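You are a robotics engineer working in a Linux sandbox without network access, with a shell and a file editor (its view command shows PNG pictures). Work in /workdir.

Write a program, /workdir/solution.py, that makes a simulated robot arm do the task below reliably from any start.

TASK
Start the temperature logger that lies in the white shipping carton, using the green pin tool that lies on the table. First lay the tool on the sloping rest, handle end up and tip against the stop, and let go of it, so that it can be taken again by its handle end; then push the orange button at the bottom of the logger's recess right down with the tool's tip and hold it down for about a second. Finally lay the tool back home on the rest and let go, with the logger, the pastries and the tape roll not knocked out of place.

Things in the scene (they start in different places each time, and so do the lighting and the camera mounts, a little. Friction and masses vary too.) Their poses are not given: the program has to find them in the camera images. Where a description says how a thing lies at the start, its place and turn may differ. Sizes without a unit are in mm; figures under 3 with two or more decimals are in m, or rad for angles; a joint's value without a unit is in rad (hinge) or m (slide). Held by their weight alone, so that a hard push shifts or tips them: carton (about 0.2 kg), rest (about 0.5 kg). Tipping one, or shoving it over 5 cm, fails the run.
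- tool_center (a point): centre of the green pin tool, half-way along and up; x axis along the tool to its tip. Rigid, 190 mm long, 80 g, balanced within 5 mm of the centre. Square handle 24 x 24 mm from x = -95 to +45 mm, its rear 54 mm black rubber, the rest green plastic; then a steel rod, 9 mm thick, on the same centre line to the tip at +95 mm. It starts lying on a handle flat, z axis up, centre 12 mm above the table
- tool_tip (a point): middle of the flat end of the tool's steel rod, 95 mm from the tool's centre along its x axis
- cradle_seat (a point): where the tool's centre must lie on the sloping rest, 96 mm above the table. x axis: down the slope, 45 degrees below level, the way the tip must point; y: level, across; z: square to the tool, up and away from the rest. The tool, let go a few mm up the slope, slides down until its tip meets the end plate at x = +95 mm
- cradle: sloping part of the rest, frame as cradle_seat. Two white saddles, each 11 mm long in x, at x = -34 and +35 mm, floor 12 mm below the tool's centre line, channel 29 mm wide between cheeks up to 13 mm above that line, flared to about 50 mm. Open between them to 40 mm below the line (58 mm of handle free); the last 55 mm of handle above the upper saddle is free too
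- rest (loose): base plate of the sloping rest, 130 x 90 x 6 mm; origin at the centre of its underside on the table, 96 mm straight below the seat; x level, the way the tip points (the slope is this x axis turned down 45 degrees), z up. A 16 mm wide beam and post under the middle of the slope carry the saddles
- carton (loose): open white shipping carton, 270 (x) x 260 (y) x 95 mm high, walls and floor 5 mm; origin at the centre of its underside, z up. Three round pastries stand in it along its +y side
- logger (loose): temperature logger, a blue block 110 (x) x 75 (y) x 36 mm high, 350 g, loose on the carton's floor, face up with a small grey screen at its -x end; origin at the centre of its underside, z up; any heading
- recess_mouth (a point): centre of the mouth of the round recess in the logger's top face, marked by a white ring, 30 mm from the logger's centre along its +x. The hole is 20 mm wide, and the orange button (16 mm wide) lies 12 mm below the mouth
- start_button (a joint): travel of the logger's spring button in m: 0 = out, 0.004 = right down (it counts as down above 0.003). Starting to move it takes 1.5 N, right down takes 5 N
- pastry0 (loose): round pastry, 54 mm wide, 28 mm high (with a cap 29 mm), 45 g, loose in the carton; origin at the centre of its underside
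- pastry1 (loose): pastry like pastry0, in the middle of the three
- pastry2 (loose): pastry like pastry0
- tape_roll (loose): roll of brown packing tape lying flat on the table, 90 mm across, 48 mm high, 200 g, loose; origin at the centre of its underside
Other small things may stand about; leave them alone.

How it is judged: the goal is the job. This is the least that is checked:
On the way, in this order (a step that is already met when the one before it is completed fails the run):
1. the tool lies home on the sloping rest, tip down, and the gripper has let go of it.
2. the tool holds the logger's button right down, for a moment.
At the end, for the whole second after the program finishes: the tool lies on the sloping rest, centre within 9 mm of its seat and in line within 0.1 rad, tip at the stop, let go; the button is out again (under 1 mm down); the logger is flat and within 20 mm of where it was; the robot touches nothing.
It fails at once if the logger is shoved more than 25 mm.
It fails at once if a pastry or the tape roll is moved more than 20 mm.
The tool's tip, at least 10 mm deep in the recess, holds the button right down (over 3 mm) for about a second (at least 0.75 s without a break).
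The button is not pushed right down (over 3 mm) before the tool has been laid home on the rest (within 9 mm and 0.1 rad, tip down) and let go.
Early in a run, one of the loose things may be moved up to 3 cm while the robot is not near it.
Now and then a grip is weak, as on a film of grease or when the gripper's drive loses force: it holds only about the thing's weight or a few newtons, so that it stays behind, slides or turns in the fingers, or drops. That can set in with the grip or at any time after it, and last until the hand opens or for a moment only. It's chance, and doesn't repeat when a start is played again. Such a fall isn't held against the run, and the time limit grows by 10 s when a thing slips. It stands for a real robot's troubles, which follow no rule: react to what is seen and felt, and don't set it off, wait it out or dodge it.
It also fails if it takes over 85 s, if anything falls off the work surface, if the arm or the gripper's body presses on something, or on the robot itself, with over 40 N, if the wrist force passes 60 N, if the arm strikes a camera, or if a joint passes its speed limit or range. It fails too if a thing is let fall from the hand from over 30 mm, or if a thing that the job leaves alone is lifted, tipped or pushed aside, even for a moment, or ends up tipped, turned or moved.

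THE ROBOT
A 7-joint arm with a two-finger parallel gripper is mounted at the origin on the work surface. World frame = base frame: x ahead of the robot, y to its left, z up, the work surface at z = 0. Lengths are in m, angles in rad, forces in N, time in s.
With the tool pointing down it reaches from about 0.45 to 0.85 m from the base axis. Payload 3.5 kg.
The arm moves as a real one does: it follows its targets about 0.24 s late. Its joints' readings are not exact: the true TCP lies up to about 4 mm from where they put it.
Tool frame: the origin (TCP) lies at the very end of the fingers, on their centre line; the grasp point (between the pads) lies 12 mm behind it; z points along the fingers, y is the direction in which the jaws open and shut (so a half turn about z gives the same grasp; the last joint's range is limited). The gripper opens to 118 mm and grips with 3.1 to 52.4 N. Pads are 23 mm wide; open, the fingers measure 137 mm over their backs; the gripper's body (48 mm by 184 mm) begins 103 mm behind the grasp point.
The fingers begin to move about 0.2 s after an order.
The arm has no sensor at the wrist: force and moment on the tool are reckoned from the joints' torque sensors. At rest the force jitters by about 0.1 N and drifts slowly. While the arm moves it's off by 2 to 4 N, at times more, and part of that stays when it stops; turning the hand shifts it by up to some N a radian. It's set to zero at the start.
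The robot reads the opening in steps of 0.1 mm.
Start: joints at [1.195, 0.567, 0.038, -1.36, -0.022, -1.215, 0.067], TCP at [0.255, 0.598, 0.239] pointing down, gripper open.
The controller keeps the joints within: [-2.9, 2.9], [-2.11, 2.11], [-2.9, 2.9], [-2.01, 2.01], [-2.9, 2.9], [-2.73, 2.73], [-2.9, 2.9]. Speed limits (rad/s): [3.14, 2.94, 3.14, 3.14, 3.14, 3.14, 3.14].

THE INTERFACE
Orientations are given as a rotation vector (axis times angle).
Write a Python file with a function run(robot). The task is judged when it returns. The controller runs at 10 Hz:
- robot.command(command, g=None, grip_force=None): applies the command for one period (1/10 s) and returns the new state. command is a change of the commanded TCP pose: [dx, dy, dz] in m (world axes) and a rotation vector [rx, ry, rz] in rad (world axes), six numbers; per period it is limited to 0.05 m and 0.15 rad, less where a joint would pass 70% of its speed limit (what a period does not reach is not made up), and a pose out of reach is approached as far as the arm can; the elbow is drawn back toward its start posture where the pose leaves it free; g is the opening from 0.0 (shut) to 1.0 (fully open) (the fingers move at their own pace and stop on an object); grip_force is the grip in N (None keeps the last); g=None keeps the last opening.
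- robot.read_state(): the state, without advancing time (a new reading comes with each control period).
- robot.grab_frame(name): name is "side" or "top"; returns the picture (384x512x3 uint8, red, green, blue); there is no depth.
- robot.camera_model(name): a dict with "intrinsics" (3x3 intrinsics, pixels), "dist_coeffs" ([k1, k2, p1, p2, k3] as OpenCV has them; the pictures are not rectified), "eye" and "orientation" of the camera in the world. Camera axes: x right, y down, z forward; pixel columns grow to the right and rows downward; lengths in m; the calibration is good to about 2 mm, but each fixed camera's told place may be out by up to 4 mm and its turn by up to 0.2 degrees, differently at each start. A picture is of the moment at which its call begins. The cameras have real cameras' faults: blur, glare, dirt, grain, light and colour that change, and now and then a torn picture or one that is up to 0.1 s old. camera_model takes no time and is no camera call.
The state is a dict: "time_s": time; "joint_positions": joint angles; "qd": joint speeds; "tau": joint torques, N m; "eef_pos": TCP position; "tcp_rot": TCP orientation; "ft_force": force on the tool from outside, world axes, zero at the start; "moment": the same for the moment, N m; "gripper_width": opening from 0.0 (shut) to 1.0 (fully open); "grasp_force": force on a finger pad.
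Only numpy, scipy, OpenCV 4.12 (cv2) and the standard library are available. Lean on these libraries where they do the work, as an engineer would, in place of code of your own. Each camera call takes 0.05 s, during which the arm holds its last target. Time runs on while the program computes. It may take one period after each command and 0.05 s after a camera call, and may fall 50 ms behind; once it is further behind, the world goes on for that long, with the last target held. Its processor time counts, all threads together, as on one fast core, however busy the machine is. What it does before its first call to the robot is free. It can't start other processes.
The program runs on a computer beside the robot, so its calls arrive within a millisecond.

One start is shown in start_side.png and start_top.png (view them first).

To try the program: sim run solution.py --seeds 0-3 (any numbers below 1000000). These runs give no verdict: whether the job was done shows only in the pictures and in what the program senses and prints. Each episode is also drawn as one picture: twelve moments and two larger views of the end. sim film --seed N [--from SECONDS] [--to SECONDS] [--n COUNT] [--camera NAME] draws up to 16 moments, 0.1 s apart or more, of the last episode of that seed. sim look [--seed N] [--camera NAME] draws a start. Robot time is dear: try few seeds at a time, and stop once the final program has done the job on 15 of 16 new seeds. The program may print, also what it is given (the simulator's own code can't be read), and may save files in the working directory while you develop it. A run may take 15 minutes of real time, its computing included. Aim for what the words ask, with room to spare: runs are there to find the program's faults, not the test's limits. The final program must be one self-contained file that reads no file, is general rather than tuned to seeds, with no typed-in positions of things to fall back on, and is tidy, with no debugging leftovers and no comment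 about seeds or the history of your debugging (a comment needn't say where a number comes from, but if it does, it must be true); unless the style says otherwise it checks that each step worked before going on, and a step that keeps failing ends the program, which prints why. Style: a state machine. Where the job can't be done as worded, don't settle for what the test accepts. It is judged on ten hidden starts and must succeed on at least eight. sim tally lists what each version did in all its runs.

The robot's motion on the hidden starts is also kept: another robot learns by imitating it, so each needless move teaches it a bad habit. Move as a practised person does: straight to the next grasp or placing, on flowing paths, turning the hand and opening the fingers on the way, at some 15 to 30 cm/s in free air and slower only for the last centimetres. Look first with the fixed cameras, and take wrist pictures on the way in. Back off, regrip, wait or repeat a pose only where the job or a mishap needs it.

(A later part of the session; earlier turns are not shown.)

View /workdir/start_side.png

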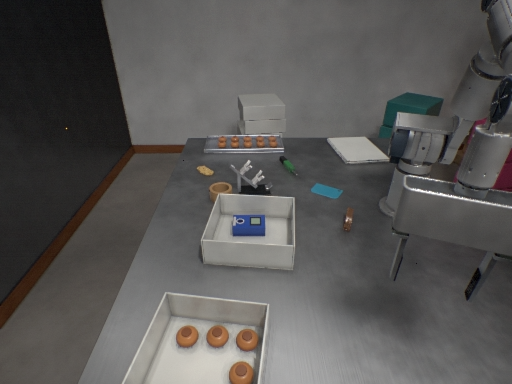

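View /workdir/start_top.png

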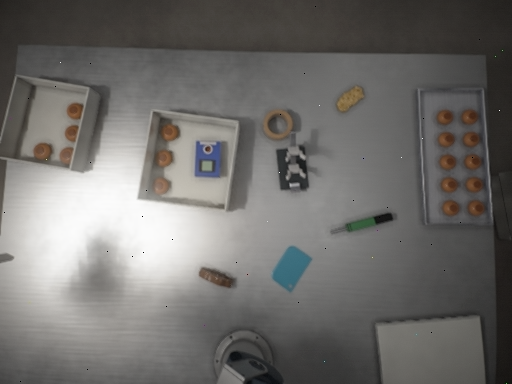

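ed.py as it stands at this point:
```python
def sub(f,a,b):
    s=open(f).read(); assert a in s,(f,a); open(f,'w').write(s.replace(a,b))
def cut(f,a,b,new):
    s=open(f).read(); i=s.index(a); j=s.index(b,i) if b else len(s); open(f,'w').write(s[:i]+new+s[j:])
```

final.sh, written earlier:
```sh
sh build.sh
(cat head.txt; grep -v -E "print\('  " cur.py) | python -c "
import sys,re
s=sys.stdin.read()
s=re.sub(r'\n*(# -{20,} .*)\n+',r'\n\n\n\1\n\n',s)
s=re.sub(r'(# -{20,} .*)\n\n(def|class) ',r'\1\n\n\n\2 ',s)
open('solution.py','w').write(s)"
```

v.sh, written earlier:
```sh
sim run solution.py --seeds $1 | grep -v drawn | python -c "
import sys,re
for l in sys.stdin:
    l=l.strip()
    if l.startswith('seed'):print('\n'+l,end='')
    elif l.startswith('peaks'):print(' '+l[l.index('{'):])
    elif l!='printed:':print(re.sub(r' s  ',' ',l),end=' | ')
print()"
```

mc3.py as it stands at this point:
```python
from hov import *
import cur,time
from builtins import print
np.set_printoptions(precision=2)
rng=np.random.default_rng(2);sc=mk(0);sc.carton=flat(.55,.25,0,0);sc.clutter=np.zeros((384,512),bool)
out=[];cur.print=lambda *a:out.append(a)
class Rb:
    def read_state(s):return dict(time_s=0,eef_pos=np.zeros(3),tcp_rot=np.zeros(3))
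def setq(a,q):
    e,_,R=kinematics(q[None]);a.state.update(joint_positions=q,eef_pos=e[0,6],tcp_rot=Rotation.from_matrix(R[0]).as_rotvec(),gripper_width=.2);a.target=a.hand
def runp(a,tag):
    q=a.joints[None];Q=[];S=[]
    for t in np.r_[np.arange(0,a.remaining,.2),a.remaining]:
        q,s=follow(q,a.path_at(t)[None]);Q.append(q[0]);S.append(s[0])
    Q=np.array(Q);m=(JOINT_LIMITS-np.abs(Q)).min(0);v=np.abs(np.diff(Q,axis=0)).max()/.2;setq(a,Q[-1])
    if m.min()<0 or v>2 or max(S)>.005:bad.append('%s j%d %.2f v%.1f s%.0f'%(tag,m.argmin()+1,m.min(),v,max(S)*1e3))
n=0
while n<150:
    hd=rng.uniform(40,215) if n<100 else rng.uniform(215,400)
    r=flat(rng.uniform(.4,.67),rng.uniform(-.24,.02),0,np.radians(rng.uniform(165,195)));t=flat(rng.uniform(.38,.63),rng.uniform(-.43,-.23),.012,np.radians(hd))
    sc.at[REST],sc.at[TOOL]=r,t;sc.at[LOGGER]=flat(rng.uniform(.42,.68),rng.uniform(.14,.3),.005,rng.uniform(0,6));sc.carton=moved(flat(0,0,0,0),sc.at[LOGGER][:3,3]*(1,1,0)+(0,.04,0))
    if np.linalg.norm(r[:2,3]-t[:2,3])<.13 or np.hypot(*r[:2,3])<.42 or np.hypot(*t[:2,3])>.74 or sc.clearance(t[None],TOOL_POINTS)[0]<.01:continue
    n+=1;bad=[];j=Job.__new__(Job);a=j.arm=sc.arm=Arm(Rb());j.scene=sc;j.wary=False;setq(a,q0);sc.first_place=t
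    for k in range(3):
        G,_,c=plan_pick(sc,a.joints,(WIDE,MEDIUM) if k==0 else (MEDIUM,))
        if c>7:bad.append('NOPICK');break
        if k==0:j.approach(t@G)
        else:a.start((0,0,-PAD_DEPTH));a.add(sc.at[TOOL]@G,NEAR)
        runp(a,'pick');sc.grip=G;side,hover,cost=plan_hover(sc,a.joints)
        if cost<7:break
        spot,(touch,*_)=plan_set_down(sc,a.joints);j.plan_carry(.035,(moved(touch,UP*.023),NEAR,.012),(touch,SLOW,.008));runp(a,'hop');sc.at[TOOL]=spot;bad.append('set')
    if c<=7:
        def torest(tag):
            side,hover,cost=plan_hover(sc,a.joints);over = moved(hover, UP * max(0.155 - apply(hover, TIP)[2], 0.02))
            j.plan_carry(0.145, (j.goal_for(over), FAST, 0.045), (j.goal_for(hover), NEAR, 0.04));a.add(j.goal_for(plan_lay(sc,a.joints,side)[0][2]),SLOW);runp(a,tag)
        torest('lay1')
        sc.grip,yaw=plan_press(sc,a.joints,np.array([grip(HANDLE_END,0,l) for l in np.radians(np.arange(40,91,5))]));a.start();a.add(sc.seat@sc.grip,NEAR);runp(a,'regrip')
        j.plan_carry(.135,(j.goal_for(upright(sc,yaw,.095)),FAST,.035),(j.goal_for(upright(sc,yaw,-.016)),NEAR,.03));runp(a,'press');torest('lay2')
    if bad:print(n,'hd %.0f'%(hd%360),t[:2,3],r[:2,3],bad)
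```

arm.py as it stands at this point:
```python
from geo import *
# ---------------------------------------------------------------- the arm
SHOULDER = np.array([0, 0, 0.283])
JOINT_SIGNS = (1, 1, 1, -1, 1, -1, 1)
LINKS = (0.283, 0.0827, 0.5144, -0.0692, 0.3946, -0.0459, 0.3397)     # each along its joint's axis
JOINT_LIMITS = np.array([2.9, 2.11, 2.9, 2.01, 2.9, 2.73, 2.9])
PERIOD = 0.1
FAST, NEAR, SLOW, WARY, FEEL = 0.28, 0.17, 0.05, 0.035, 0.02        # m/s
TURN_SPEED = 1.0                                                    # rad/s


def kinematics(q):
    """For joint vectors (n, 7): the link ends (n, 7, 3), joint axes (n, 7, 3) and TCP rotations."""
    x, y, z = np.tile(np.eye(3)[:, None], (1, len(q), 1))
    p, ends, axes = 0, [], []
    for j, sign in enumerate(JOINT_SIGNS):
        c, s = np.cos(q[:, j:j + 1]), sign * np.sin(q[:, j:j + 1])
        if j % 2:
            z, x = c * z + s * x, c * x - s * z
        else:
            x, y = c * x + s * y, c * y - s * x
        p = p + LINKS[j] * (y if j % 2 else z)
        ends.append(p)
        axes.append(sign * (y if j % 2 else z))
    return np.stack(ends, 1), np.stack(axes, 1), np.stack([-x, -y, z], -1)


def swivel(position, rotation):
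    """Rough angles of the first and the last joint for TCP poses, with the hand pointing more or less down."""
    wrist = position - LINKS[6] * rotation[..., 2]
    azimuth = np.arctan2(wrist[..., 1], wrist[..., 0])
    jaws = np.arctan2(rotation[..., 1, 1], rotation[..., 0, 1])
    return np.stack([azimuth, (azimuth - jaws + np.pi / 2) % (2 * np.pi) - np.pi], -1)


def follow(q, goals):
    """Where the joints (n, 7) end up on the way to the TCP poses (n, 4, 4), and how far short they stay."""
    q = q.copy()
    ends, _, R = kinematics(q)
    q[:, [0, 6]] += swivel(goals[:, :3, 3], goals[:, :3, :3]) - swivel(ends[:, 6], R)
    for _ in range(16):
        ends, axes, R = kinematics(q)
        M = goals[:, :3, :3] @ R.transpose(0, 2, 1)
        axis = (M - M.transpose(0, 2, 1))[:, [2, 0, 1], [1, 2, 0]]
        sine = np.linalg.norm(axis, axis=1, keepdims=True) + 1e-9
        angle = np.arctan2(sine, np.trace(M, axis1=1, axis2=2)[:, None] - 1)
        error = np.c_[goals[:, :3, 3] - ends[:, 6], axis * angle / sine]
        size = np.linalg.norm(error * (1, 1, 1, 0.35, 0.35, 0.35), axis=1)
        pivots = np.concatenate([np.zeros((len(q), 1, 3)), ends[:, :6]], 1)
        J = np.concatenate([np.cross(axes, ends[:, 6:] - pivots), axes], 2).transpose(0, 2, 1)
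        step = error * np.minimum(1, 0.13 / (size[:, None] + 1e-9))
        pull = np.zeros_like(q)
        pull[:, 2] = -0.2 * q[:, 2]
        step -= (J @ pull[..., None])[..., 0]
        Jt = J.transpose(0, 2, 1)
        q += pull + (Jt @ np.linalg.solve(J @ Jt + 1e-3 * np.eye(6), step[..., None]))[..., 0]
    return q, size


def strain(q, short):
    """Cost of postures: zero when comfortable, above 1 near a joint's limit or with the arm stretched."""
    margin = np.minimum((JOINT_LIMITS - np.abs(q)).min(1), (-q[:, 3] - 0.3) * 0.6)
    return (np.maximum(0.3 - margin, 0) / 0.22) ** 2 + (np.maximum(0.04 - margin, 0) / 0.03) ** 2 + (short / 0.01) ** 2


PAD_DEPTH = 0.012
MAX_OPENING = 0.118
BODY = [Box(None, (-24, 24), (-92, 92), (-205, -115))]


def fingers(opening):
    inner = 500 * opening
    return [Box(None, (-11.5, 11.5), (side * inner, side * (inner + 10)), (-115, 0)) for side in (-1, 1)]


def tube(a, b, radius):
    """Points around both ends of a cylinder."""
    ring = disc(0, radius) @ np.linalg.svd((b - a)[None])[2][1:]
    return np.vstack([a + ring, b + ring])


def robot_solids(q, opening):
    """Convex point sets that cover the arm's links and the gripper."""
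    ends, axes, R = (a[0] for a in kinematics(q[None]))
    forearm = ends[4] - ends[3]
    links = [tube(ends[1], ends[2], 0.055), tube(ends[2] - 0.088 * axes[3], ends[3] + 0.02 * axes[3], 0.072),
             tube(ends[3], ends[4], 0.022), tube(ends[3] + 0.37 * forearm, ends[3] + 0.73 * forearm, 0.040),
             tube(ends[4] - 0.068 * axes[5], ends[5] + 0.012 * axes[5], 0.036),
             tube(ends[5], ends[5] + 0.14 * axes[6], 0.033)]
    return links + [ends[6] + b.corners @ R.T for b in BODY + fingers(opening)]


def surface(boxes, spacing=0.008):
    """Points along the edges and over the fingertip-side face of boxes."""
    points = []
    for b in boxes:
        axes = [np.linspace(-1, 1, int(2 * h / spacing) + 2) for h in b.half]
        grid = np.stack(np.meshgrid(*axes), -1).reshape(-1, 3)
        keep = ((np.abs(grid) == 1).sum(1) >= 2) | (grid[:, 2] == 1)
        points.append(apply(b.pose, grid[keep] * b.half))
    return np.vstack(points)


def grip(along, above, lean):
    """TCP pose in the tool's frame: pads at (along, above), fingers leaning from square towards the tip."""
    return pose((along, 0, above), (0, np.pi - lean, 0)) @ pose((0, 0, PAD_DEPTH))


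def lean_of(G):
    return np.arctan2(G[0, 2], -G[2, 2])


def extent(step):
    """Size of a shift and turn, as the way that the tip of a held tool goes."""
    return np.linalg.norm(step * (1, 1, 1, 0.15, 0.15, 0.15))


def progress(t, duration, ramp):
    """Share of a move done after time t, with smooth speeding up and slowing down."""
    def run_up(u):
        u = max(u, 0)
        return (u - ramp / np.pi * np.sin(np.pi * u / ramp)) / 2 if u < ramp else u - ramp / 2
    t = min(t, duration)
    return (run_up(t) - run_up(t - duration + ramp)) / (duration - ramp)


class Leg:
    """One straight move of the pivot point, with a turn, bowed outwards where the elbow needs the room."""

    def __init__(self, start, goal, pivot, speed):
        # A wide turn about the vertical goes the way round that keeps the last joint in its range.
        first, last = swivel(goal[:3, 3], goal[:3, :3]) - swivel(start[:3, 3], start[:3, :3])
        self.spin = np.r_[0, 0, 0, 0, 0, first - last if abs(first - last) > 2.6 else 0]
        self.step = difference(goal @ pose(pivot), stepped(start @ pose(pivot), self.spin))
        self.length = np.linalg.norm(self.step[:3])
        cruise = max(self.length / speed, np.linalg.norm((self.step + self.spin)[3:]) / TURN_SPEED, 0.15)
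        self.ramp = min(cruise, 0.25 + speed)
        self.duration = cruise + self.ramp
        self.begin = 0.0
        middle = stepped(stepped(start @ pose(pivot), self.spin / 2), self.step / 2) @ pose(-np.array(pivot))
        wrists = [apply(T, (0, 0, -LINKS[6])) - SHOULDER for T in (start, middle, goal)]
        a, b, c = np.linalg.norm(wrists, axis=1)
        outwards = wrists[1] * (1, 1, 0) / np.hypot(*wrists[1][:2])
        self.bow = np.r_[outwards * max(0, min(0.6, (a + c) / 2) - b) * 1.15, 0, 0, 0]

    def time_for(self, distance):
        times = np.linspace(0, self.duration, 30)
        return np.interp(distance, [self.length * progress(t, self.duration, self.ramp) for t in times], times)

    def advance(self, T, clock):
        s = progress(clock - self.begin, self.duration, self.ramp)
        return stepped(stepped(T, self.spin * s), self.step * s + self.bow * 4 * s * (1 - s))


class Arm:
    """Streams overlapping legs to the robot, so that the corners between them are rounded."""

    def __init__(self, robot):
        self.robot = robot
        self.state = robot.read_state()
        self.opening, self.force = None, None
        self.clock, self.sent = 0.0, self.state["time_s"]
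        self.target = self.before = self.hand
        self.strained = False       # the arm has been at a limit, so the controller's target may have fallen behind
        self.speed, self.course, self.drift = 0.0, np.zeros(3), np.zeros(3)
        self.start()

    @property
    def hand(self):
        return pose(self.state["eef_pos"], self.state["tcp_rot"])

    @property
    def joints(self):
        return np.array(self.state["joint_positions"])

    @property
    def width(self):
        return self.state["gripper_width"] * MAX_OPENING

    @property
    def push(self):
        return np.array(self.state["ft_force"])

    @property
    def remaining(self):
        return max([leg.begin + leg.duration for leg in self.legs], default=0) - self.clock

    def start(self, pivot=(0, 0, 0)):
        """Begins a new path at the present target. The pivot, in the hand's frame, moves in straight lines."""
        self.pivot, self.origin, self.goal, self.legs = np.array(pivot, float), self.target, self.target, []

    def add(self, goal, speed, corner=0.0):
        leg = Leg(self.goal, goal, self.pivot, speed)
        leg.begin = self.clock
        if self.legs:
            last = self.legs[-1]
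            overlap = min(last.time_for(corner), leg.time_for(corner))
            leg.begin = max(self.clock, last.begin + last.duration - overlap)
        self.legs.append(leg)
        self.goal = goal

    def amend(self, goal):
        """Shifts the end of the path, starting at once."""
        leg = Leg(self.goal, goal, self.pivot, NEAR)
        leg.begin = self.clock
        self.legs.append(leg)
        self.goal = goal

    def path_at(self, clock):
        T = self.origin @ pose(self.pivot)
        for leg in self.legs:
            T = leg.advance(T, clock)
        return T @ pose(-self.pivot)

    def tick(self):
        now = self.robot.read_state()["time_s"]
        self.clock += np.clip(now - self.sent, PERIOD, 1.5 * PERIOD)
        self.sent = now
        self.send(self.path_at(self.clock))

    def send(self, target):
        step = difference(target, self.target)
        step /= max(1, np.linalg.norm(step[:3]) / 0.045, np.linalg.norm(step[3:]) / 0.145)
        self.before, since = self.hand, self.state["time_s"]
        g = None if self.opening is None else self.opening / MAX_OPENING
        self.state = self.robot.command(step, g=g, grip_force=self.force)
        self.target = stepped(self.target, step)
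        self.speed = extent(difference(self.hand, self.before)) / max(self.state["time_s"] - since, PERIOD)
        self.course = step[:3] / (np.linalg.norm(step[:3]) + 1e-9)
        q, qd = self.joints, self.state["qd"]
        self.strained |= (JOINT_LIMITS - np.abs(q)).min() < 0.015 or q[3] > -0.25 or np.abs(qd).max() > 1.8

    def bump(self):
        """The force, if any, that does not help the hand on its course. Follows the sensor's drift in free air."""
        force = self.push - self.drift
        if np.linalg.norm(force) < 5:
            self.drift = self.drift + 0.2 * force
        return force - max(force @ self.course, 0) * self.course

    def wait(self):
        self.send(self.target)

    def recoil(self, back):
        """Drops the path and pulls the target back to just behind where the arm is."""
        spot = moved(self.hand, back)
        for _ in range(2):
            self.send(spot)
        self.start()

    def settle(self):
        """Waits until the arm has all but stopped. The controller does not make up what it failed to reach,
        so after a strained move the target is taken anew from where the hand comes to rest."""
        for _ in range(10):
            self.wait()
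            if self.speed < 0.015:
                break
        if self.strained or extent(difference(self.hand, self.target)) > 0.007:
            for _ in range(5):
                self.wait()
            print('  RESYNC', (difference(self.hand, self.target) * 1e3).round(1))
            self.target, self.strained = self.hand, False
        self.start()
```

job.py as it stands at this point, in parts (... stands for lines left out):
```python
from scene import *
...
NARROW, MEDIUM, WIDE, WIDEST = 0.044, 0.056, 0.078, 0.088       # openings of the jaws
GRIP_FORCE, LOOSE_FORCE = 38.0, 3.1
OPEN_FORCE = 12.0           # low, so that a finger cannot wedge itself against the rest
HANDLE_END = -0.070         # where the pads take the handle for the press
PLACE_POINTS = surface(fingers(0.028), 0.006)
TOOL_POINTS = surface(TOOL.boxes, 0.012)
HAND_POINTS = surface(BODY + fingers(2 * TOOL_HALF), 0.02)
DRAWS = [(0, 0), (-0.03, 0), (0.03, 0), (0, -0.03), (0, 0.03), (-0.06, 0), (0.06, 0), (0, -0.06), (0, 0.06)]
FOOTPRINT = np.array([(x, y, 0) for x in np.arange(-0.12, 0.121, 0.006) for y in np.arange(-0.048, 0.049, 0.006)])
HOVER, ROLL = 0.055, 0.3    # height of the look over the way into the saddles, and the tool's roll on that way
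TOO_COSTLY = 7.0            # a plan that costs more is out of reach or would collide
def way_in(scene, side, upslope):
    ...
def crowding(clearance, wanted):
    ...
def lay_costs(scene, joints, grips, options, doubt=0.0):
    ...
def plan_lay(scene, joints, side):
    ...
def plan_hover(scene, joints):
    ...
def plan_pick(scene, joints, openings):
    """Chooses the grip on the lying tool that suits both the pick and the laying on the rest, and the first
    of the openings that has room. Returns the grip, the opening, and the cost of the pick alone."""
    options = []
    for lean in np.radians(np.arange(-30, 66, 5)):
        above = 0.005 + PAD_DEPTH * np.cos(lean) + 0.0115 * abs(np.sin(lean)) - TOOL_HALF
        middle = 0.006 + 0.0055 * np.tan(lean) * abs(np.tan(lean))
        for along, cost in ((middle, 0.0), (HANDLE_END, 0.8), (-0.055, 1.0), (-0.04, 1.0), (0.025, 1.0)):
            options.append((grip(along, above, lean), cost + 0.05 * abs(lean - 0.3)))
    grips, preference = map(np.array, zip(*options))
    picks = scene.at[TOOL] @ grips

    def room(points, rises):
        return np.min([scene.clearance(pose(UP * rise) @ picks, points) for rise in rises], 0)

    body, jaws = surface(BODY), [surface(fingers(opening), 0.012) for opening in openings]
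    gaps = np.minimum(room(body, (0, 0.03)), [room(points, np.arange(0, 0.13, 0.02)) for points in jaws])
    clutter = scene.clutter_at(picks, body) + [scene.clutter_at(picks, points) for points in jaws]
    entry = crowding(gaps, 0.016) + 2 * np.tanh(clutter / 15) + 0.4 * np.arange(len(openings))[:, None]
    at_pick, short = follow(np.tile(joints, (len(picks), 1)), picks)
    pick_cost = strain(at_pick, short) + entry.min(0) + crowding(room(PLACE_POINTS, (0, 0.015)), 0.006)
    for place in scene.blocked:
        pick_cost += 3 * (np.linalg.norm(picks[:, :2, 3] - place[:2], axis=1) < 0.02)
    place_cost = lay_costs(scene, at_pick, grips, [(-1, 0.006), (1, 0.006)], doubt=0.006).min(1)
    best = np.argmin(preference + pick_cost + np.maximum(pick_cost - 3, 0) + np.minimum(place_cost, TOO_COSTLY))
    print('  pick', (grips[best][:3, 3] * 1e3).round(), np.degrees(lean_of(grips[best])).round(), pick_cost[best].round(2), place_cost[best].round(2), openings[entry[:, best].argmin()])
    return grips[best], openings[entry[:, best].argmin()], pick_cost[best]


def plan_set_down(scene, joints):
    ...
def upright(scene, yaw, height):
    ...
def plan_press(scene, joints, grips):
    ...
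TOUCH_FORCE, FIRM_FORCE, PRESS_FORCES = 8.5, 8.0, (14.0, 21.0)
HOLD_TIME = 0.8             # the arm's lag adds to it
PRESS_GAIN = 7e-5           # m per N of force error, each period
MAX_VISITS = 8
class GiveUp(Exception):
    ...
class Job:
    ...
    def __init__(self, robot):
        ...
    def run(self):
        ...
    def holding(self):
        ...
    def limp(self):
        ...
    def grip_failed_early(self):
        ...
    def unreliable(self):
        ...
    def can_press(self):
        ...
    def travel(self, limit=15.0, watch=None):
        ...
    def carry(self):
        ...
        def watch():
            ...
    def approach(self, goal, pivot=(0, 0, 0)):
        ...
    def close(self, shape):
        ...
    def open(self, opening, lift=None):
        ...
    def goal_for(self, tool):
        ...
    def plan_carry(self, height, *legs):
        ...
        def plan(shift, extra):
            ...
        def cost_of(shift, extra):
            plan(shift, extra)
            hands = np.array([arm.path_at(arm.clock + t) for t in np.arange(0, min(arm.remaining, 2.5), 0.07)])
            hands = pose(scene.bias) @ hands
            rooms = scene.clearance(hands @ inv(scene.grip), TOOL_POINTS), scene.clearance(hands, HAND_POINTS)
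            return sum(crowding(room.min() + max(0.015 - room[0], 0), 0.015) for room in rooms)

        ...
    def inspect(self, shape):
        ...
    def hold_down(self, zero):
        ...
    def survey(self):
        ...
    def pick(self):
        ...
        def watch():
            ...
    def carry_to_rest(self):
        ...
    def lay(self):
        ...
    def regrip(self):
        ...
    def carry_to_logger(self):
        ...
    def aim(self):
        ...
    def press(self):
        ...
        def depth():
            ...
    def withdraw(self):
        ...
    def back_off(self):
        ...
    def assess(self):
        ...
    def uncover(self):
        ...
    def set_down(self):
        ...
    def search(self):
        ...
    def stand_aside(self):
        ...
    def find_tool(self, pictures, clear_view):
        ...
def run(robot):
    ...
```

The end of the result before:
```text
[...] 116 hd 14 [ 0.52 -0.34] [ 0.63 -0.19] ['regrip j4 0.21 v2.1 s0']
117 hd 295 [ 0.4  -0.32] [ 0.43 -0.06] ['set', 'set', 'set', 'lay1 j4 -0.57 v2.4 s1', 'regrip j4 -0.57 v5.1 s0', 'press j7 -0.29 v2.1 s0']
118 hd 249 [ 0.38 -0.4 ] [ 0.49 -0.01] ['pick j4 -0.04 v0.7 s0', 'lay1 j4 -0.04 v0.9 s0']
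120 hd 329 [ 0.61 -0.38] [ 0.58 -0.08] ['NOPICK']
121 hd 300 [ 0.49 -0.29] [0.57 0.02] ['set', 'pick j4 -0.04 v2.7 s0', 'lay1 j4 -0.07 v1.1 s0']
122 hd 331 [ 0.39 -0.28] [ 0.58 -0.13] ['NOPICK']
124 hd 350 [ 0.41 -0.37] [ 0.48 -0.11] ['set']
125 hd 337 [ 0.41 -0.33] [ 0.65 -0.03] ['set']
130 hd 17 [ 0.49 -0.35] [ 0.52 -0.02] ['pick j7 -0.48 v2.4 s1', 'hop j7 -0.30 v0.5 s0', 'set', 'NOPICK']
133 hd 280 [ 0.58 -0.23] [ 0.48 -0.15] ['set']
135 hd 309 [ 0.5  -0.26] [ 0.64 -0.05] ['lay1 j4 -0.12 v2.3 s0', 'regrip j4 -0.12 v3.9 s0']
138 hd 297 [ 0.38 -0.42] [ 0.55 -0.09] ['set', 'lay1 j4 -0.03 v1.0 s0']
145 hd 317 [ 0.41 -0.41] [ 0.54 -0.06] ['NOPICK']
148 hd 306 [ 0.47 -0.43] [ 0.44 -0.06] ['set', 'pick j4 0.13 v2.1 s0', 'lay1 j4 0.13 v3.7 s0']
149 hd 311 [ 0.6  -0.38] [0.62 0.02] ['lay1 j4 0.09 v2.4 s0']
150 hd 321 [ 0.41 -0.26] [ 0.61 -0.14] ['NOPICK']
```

```bash
cd /workdir; export OPENBLAS_NUM_THREADS=1; python - <<'E'
s=open('mc3.py').read().replace("    Q=np.array(Q);","    if n==86 and tag in('pick','lay1'):print(tag,np.array(Q)[::2],out[-3:],[l.spin for l in a.legs])\n    Q=np.array(Q);").replace("while n<150","while n<86").replace("    n+=1;bad=[]","    n+=1\n    if n<86:continue\n    bad=[]")
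exec(s)
E
```

```text
pick [[ 1.21  0.57  0.01 -1.35 -0.   -1.22  0.05]
 [ 1.16  0.53 -0.   -1.43  0.02 -1.19  0.07]
 [ 0.98  0.44 -0.   -1.59  0.09 -1.16  0.09]
 [ 0.76  0.38  0.   -1.7   0.14 -1.15  0.07]
 [ 0.51  0.37  0.   -1.75  0.18 -1.19  0.04]
 [ 0.26  0.41  0.   -1.72  0.19 -1.25  0.02]
 [ 0.02  0.49  0.   -1.62  0.19 -1.33  0.04]
 [-0.18  0.61  0.   -1.45  0.19 -1.45  0.09]
 [-0.34  0.76  0.01 -1.2   0.19 -1.6   0.19]
 [-0.48  0.95  0.01 -0.83  0.2  -1.81  0.34]
 [-0.56  1.2   0.01 -0.37  0.23 -2.04  0.5 ]
 [-0.57  1.25 -0.   -0.44  0.23 -1.93  0.48]
 [-0.57  1.3  -0.   -0.49  0.23 -1.82  0.45]
 [-0.57  1.32 -0.   -0.5   0.22 -1.8   0.45]] [('  pick', array([-64.,   0.,  -1.]), np.float64(30.0), np.float64(0.6), np.float64(1.14), 0.078)] [array([0, 0, 0, 0, 0, 0]), array([0, 0, 0, 0, 0, 0])]
lay1 [[-0.57  1.32 -0.   -0.5   0.22 -1.8   0.45]
 [-0.58  1.36  0.01 -0.36  0.22 -1.89  0.46]
 [-0.58  1.46  0.01 -0.05  0.24 -2.1   0.51]
 [-0.58  1.4  -0.07  0.05  0.35 -2.25  0.55]
 [-0.53  1.61  0.05  0.73  0.31 -2.61  0.49]
 [-0.43  1.73  0.13  1.29  0.38 -2.89  0.33]
 [-0.3   1.73  0.25  1.66  0.35 -3.11  0.13]
 [-0.29  1.78  0.25  1.73  0.33 -3.12  0.08]
 [-0.3   1.8   0.25  1.78  0.34 -3.1   0.06]
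 [-0.3   1.83  0.26  1.84  0.36 -3.07  0.05]
 [-0.31  1.86  0.26  1.9   0.39 -3.05  0.06]
 [-0.32  1.89  0.26  1.96  0.44 -3.03  0.08]
 [-0.33  1.92  0.26  2.    0.51 -3.02  0.13]] [('  hover', np.int64(1), array([ 0.  , -0.25]), np.float64(0.0), [9.03, 1.12]), ('  hover', np.int64(1), array([ 0.  , -0.25]), np.float64(0.0), [9.03, 1.12]), ('  lift', (array([ 0.02, -0.03,  0.  ]), 0.03), np.float64(0.5))] [array([0, 0, 0, 0, 0, 0]), array([0, 0, 0, 0, 0, 0]), array([0, 0, 0, 0, 0, 0]), array([0, 0, 0, 0, 0, 0]), array([0, 0, 0, 0, 0, 0]), array([0, 0, 0, 0, 0, 0])]
86 hd 122 [ 0.6 -0.3] [ 0.45 -0.18] ['lay1 j6 -0.39 v2.3 s10', 'regrip j6 -0.43 v0.7 s0', 'press j6 -0.52 v1.3 s0', 'lay2 j6 -0.47 v1.2 s0']
```

```bash
cd /workdir; export OPENBLAS_NUM_THREADS=1; python - <<'E'
from ed import *
sub('arm.py',"""PAD_DEPTH = 0.012""",'''def stretch(goals):
    """Cost of passing through TCP poses (n, 4, 4) for which the elbow has to be all but straight."""
    reach = np.linalg.norm(goals[:, :3, 3] - LINKS[6] * goals[:, :3, 2] - SHOULDER, axis=1)
    return (np.maximum(reach - 0.897, 0) / 0.007) ** 2


PAD_DEPTH = 0.012''')
sub('job.py',"""    for place in scene.blocked:
""","""    pick_cost += stretch(pose(UP * 0.14) @ picks)
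    for place in scene.blocked:
""")
sub('job.py',"""            return sum(crowding(room.min() + max(0.015 - room[0], 0), 0.015) for room in rooms)
""","""            return stretch(hands).max() + sum(crowding(r.min() + max(0.015 - r[0], 0), 0.015) for r in rooms)
""")
E
sh final.sh; python - <<'E'
from cur import *
for q4 in(0,-.1,-.2,-.3,-.4,-.5):
    e,_,R=kinematics(np.array([[0,1.2,0,q4,0,-1.8,0.]]));print(q4,np.linalg.norm(e[0,6]-LINKS[6]*R[0,:,2]-SHOULDER).round(4))
s=open('mc3.py').read().replace("while n<150","while n<200").replace("if n<100 else","if n<200 else").replace("    if m.min()<0 or v>2 ","    if Q[:,3].max()>-.27:bad.append(tag+' q4 %.2f'%Q[:,3].max())\n    if m.min()<0 or v>2.3 ")
exec(s)
E
```

```text
0 0.9096
-0.1 0.9085
-0.2 0.9051
-0.3 0.8996
-0.4 0.8918
-0.5 0.8818
28 hd 117 [ 0.62 -0.41] [ 0.46 -0.01] ['set']
48 hd 192 [ 0.59 -0.29] [ 0.41 -0.12] ['pick q4 -0.26']
51 hd 181 [ 0.61 -0.4 ] [ 0.44 -0.18] ['set']
76 hd 152 [ 0.6  -0.35] [ 0.44 -0.11] ['set']
79 hd 139 [ 0.61 -0.3 ] [0.46 0.01] ['set']
139 hd 65 [ 0.61 -0.31] [ 0.66 -0.11] ['regrip j4 0.06 v2.3 s0']
177 hd 136 [ 0.62 -0.29] [ 0.42 -0.12] ['set']
187 hd 118 [ 0.57 -0.42] [ 0.54 -0.01] ['lay1 j4 -0.04 v1.4 s0', 'regrip j4 -0.04 v1.8 s0']
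189 hd 97 [ 0.59 -0.41] [ 0.43 -0.04] ['set']
```

```bash
cd /workdir; export OPENBLAS_NUM_THREADS=1; awk 'length>120' solution.py; cp solution.py v5.py; sh v.sh 216-221
```

```text

seed 216: ran (30.05 s, 1.7 s of it while the program computed) {'wrist_N': 30.74, 'joint_speed': 0.49}
0.0 survey | 0.2 pick | 6.9 carry_to_rest | 11.1 lay | 13.3 regrip | 15.0 carry_to_logger | 18.7 aim | 18.8 press | held the button for 0.8 s, last with 19 N | 22.1 carry_to_rest | 25.6 lay | 27.7 withdraw | Done: the button has been held down and the tool is home. | 
seed 217: ran (28.88 s, 1.58 s of it while the program computed) {'wrist_N': 28.72, 'joint_speed': 0.42}
0.0 survey | 0.2 pick | 6.2 carry_to_rest | 9.1 lay | 11.2 regrip | 13.1 carry_to_logger | 17.1 aim | 17.2 press | held the button for 0.8 s, last with 21 N | 20.8 carry_to_rest | 24.5 lay | 26.5 withdraw | Done: the button has been held down and the tool is home. | 
seed 218: ran (31.16 s, 1.81 s of it while the program computed) {'wrist_N': 25.64, 'joint_speed': 0.4}
0.0 survey | 0.2 pick | 6.6 carry_to_rest | 6.8 assess | the grip is weak: putting the tool back | 7.1 search | 7.6 pick | 8.7 carry_to_rest | 11.9 lay | 14.0 regrip | 15.6 carry_to_logger | 19.6 aim | 19.8 press | held the button for 0.8 s, last with 20 N | 23.1 carry_to_rest | 26.7 lay | 28.8 withdraw | Done: the button has been held down and the tool is home. | 
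seed 219: ran (29.25 s, 1.5 s of it while the program computed) {'wrist_N': 28.85, 'joint_speed': 0.42}
0.0 survey | 0.2 pick | 6.5 carry_to_rest | 9.4 lay | 11.6 regrip | 13.3 carry_to_logger | 17.3 aim | 17.6 press | held the button for 0.9 s, last with 20 N | 21.2 carry_to_rest | 24.9 lay | 26.9 withdraw | Done: the button has been held down and the tool is home. | 
seed 220: ran (29.22 s, 1.93 s of it while the program computed) {'wrist_N': 26.91, 'joint_speed': 0.42}
0.0 survey | 0.2 pick | 6.7 carry_to_rest | 9.8 lay | 11.9 regrip | 13.6 carry_to_logger | 17.6 aim | 17.8 press | held the button for 0.8 s, last with 20 N | 21.3 carry_to_rest | 24.9 lay | 26.9 withdraw | Done: the button has been held down and the tool is home. | 
seed 221: ran (27.81 s, 1.46 s of it while the program computed) {'wrist_N': 28.52, 'joint_speed': 0.44}
0.0 survey | 0.2 pick | 6.2 carry_to_rest | 9.3 lay | 11.5 regrip | 13.1 carry_to_logger | 16.7 aim | 16.8 press | held the button for 0.8 s, last with 18 N | 20.2 carry_to_rest | 23.4 lay | 25.4 withdraw | Done: the button has been held down and the tool is home. | 6 run |
```

```bash
cd /workdir; export OPENBLAS_NUM_THREADS=1; sh v.sh 222-227
```

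```text

seed 222: ran (29.25 s, 1.5 s of it while the program computed) {'wrist_N': 28.58, 'joint_speed': 0.42}
0.0 survey | 0.2 pick | 6.3 carry_to_rest | 9.4 lay | 11.5 regrip | 13.3 carry_to_logger | 17.4 aim | 17.8 press | held the button for 0.8 s, last with 21 N | 21.2 carry_to_rest | 24.9 lay | 26.9 withdraw | Done: the button has been held down and the tool is home. | 
seed 223: ran (30.17 s, 1.97 s of it while the program computed) {'wrist_N': 29.62, 'joint_speed': 0.42}
0.0 survey | 0.2 pick | 6.2 carry_to_rest | 8.9 lay | 11.2 regrip | 12.9 carry_to_logger | 13.1 assess | the grip is weak: putting the tool back | 13.4 search | 13.9 regrip | 14.6 carry_to_logger | 18.4 aim | 18.8 press | held the button for 0.8 s, last with 25 N | 22.2 carry_to_rest | 25.8 lay | 27.8 withdraw | Done: the button has been held down and the tool is home. | 
seed 224: ran (28.47 s, 1.52 s of it while the program computed) {'wrist_N': 23.12, 'joint_speed': 0.5}
0.0 survey | 0.2 pick | 6.4 carry_to_rest | the tool has shifted in the fingers | 9.6 carry_to_rest | 10.5 lay | 12.6 regrip | 14.2 carry_to_logger | 17.6 aim | 17.7 press | held the button for 0.8 s, last with 24 N | 21.1 carry_to_rest | 24.1 lay | 26.1 withdraw | Done: the button has been held down and the tool is home. | 
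seed 225: ran (29.73 s, 1.88 s of it while the program computed) {'wrist_N': 24.18, 'joint_speed': 0.45}
0.0 survey | 0.2 pick | 6.7 carry_to_rest | 9.3 lay | 11.6 regrip | 13.6 carry_to_logger | 17.6 aim | 18.0 press | held the button for 0.8 s, last with 16 N | 21.7 carry_to_rest | 25.3 lay | 27.4 withdraw | Done: the button has been held down and the tool is home. | 
seed 226: ran (27.79 s, 1.89 s of it while the program computed) {'wrist_N': 31.53, 'joint_speed': 0.43}
0.0 survey | 0.2 pick | 6.9 carry_to_rest | 9.6 lay | 11.8 regrip | 14.1 carry_to_logger | 17.1 aim | 17.2 press | held the button for 0.8 s, last with 12 N | 20.6 carry_to_rest | 23.5 lay | 25.5 withdraw | Done: the button has been held down and the tool is home. | 
seed 227: ran (31.4 s, 1.95 s of it while the program computed) {'wrist_N': 27.83, 'joint_speed': 0.41}
0.0 survey | 0.2 pick | 6.7 carry_to_rest | 7.0 assess | the grip is weak: putting the tool back | 7.3 search | 7.8 pick | 8.7 carry_to_rest | 12.1 lay | 14.2 regrip | 15.8 carry_to_logger | 19.8 aim | 19.9 press | held the button for 0.8 s, last with 21 N | 23.4 carry_to_rest | 27.0 lay | 29.1 withdraw | Done: the button has been held down and the tool is home. | 6 run |
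```

```bash
cd /workdir; export OPENBLAS_NUM_THREADS=1; sh v.sh 228-232; sim tally | tail -14; python - <<'E'
import cv2,glob,os,numpy as np
ims=[]
for s in range(217,233):
    a=cv2.imread(max(glob.glob('pics/film_*_%d.png'%s),key=os.path.getmtime))
    c=np.hstack([a[675+130:675+310,170:440],a[675+140:675+320,780:1000]]);c=cv2.resize(c,None,fx=1.4,fy=1.4,interpolation=cv2.INTER_CUBIC);cv2.putText(c,str(s),(5,20),0,.7,(0,255,255),2);ims.append(c)
ims+=[ims[0]*0]*2
cv2.imwrite('a.png',np.vstack([np.hstack(ims[i:i+3]) for i in range(0,18,3)]))
E
```

View /workdir/a.png

```text

seed 228: ran (28.52 s, 1.62 s of it while the program computed) {'wrist_N': 26.6, 'joint_speed': 0.41}
0.0 survey | 0.2 pick | 6.4 carry_to_rest | 8.9 lay | 11.0 regrip | 12.8 carry_to_logger | 16.8 aim | 16.9 press | held the button for 0.9 s, last with 20 N | 20.5 carry_to_rest | 24.1 lay | 26.1 withdraw | Done: the button has been held down and the tool is home. | 
seed 229: ran (28.61 s, 1.96 s of it while the program computed) {'wrist_N': 31.67, 'joint_speed': 0.49}
0.0 survey | 0.2 pick | 6.4 carry_to_rest | 9.2 lay | 11.6 regrip | 13.6 carry_to_logger | 17.4 aim | 17.4 press | held the button for 0.8 s, last with 26 N | 20.9 carry_to_rest | 24.2 lay | 26.2 withdraw | Done: the button has been held down and the tool is home. | 
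seed 230: ran (27.27 s, 1.87 s of it while the program computed) {'wrist_N': 24.33, 'joint_speed': 0.49}
0.0 survey | 0.2 pick | 6.3 carry_to_rest | 9.0 lay | 11.2 regrip | 12.8 carry_to_logger | 16.2 aim | 16.3 press | held the button for 0.8 s, last with 27 N | 19.9 carry_to_rest | 22.9 lay | 24.9 withdraw | Done: the button has been held down and the tool is home. | 
seed 231: ran (28.42 s, 1.77 s of it while the program computed) {'wrist_N': 31.45, 'joint_speed': 0.43}
0.0 survey | 0.2 pick | 6.7 carry_to_rest | 9.6 lay | 11.9 regrip | 13.7 carry_to_logger | 17.5 aim | 17.6 press | held the button for 0.8 s, last with 19 N | 20.9 carry_to_rest | 24.0 lay | 26.1 withdraw | Done: the button has been held down and the tool is home. | 
seed 232: ran (29.94 s, 1.59 s of it while the program computed) {'wrist_N': 32.92, 'joint_speed': 0.43}
0.0 survey | 0.2 pick | 6.8 carry_to_rest | 9.9 lay | 12.3 regrip | 14.2 carry_to_logger | 18.3 aim | 18.4 press | held the button for 0.8 s, last with 18 N | 22.0 carry_to_rest | 25.6 lay | 27.6 withdraw | Done: the button has been held down and the tool is home. | 5 run | 
versions 1-21: 69 runs
version 22, fr.py: 1 runs, on seeds 109; peak wrist force 0 N, highest fall 0 mm, largest shift of a thing to be left alone 0 mm
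version 23, dev.py: 1 runs, on seeds 109; peak wrist force 23 N, highest fall 1 mm, largest shift of a thing to be left alone 2 mm
version 24, dev.py: 5 runs, on seeds 110-114; peak wrist force 60 N, highest fall 29 mm, largest shift of a thing to be left alone 6 mm
version 25, dev.py: 2 runs, on seeds 110,114; peak wrist force 28 N, highest fall 2 mm, largest shift of a thing to be left alone 3 mm
version 26, dev.py: 5 runs, on seeds 110,115-118; peak wrist force 30 N, highest fall 3 mm, largest shift of a thing to be left alone 0 mm
version 27, dev.py: 2 runs, on seeds 115,117; peak wrist force 35 N, highest fall 3 mm, largest shift of a thing to be left alone 1 mm
version 28, dev.py: 2 runs, on seeds 116,118; peak wrist force 30 N, highest fall 2 mm, largest shift of a thing to be left alone 0 mm
version 29, solution.py: 6 runs, on seeds 200-205; peak wrist force 32 N, highest fall 1 mm, largest shift of a thing to be left alone 2 mm
version 30, dev2.py: 1 runs, on seeds 205; peak wrist force 22 N, highest fall 2 mm, largest shift of a thing to be left alone 0 mm
version 31, solution.py: 12 runs, on seeds 205-216; peak wrist force 47 N, highest fall 2 mm, largest shift of a thing to be left alone 2 mm
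version 32, dev2.py: 1 runs, on seeds 216; peak wrist force 2 N, highest fall 0 mm, largest shift of a thing to be left alone 0 mm
version 33, solution.py as it stands: 17 runs, on seeds 216-232; peak wrist force 33 N, highest fall 3 mm, largest shift of a thing to be left alone 3 mm
```

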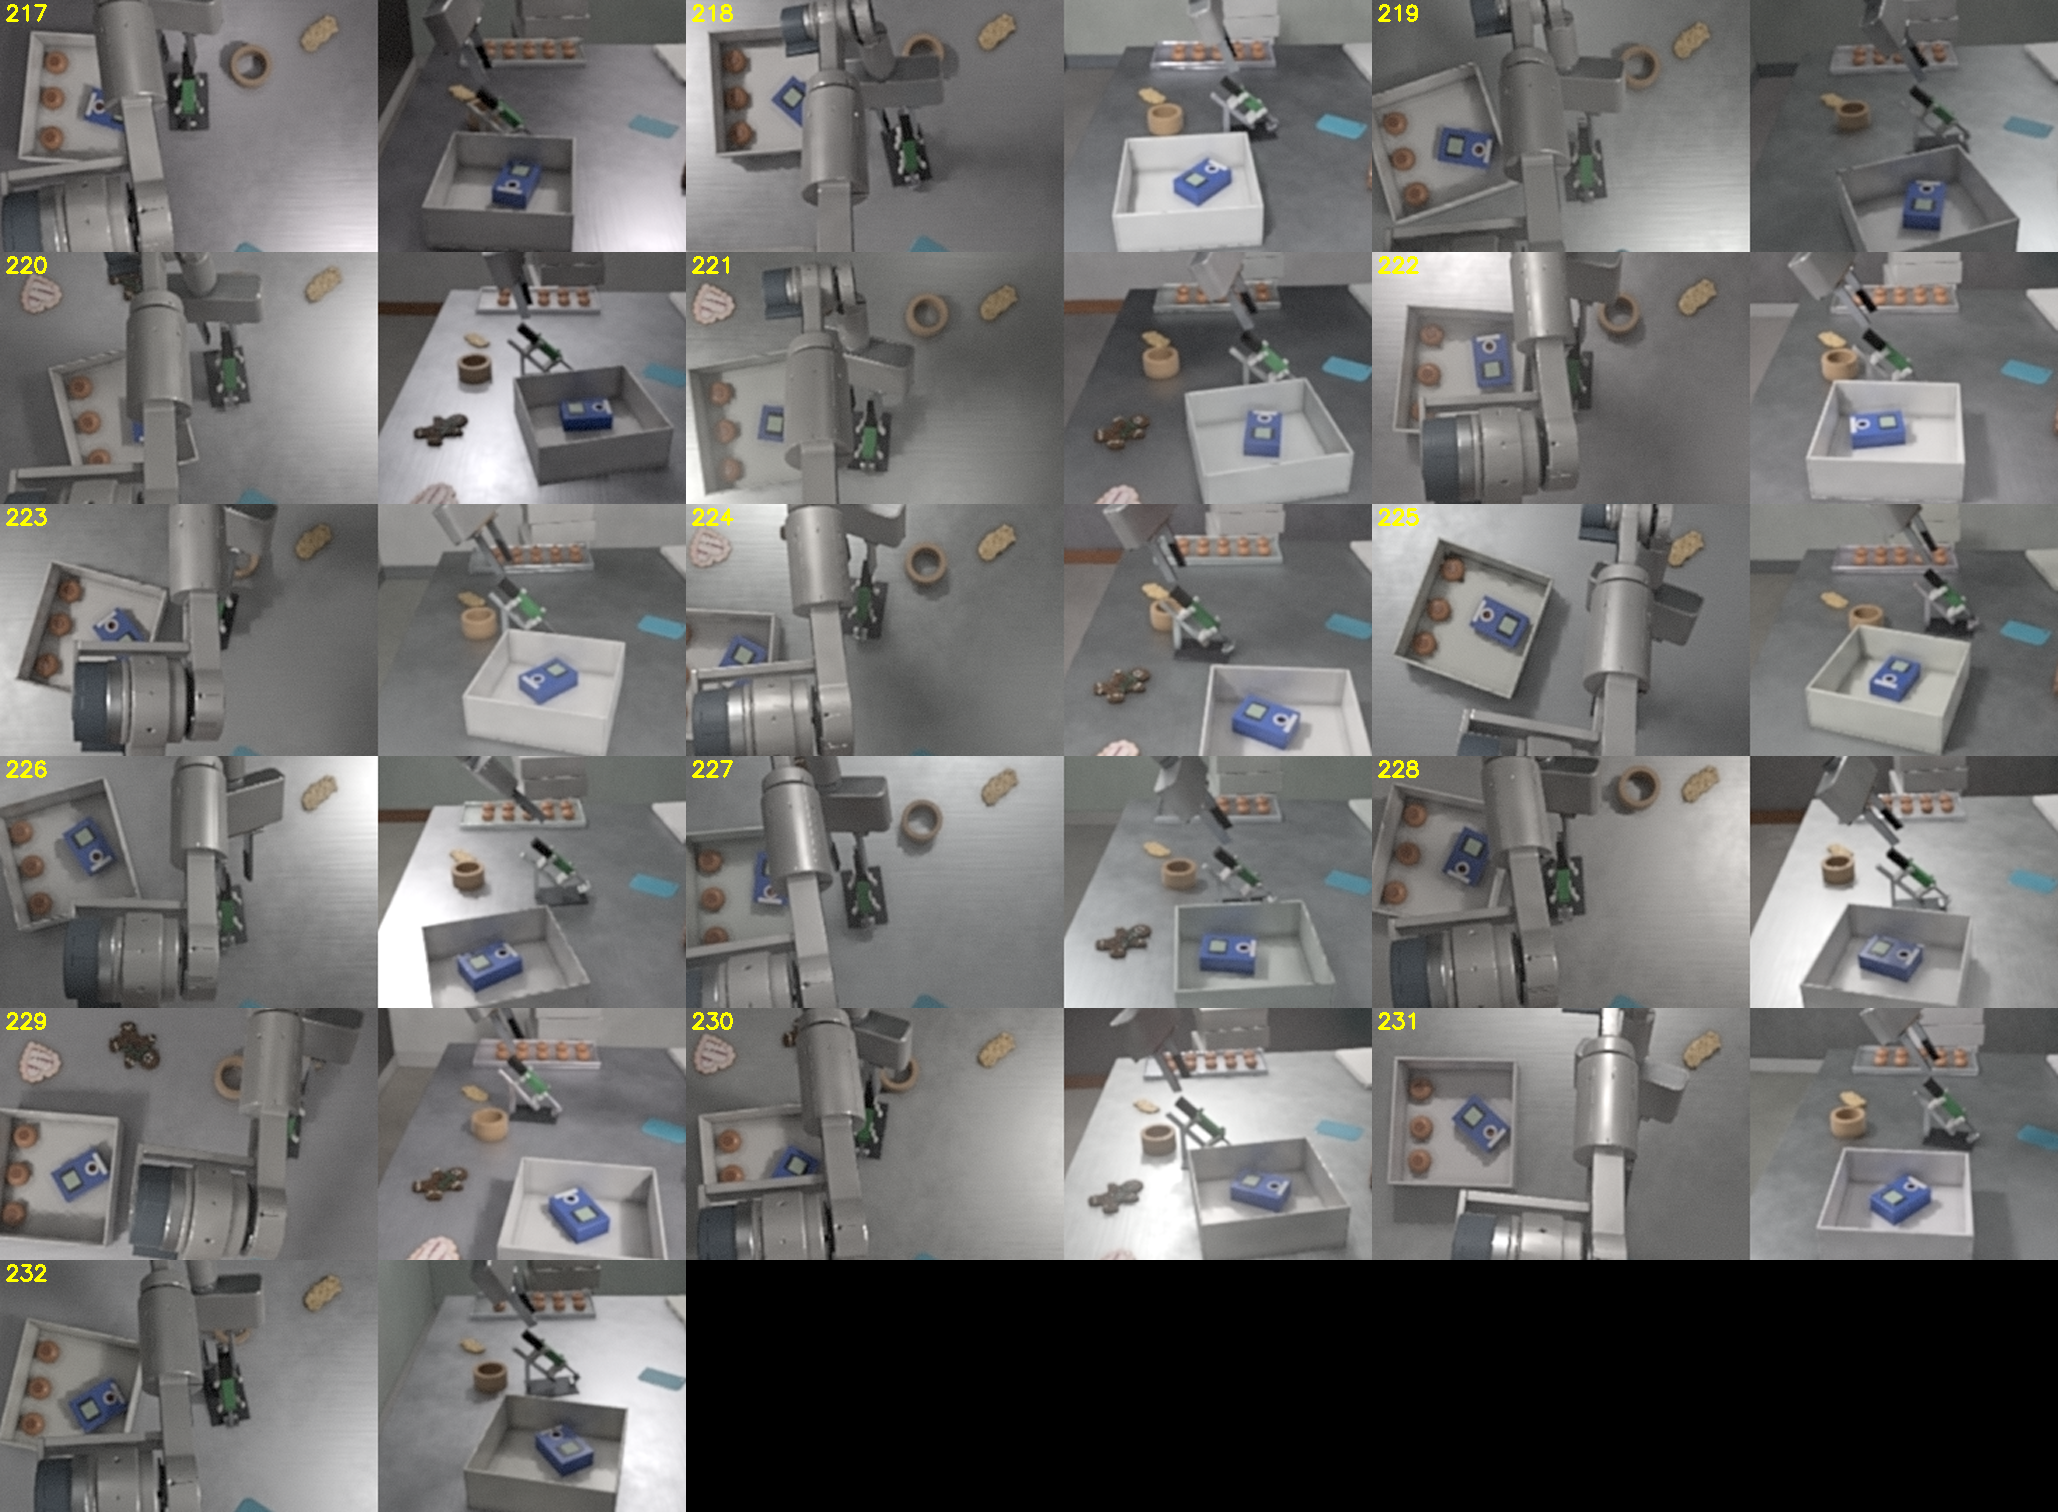

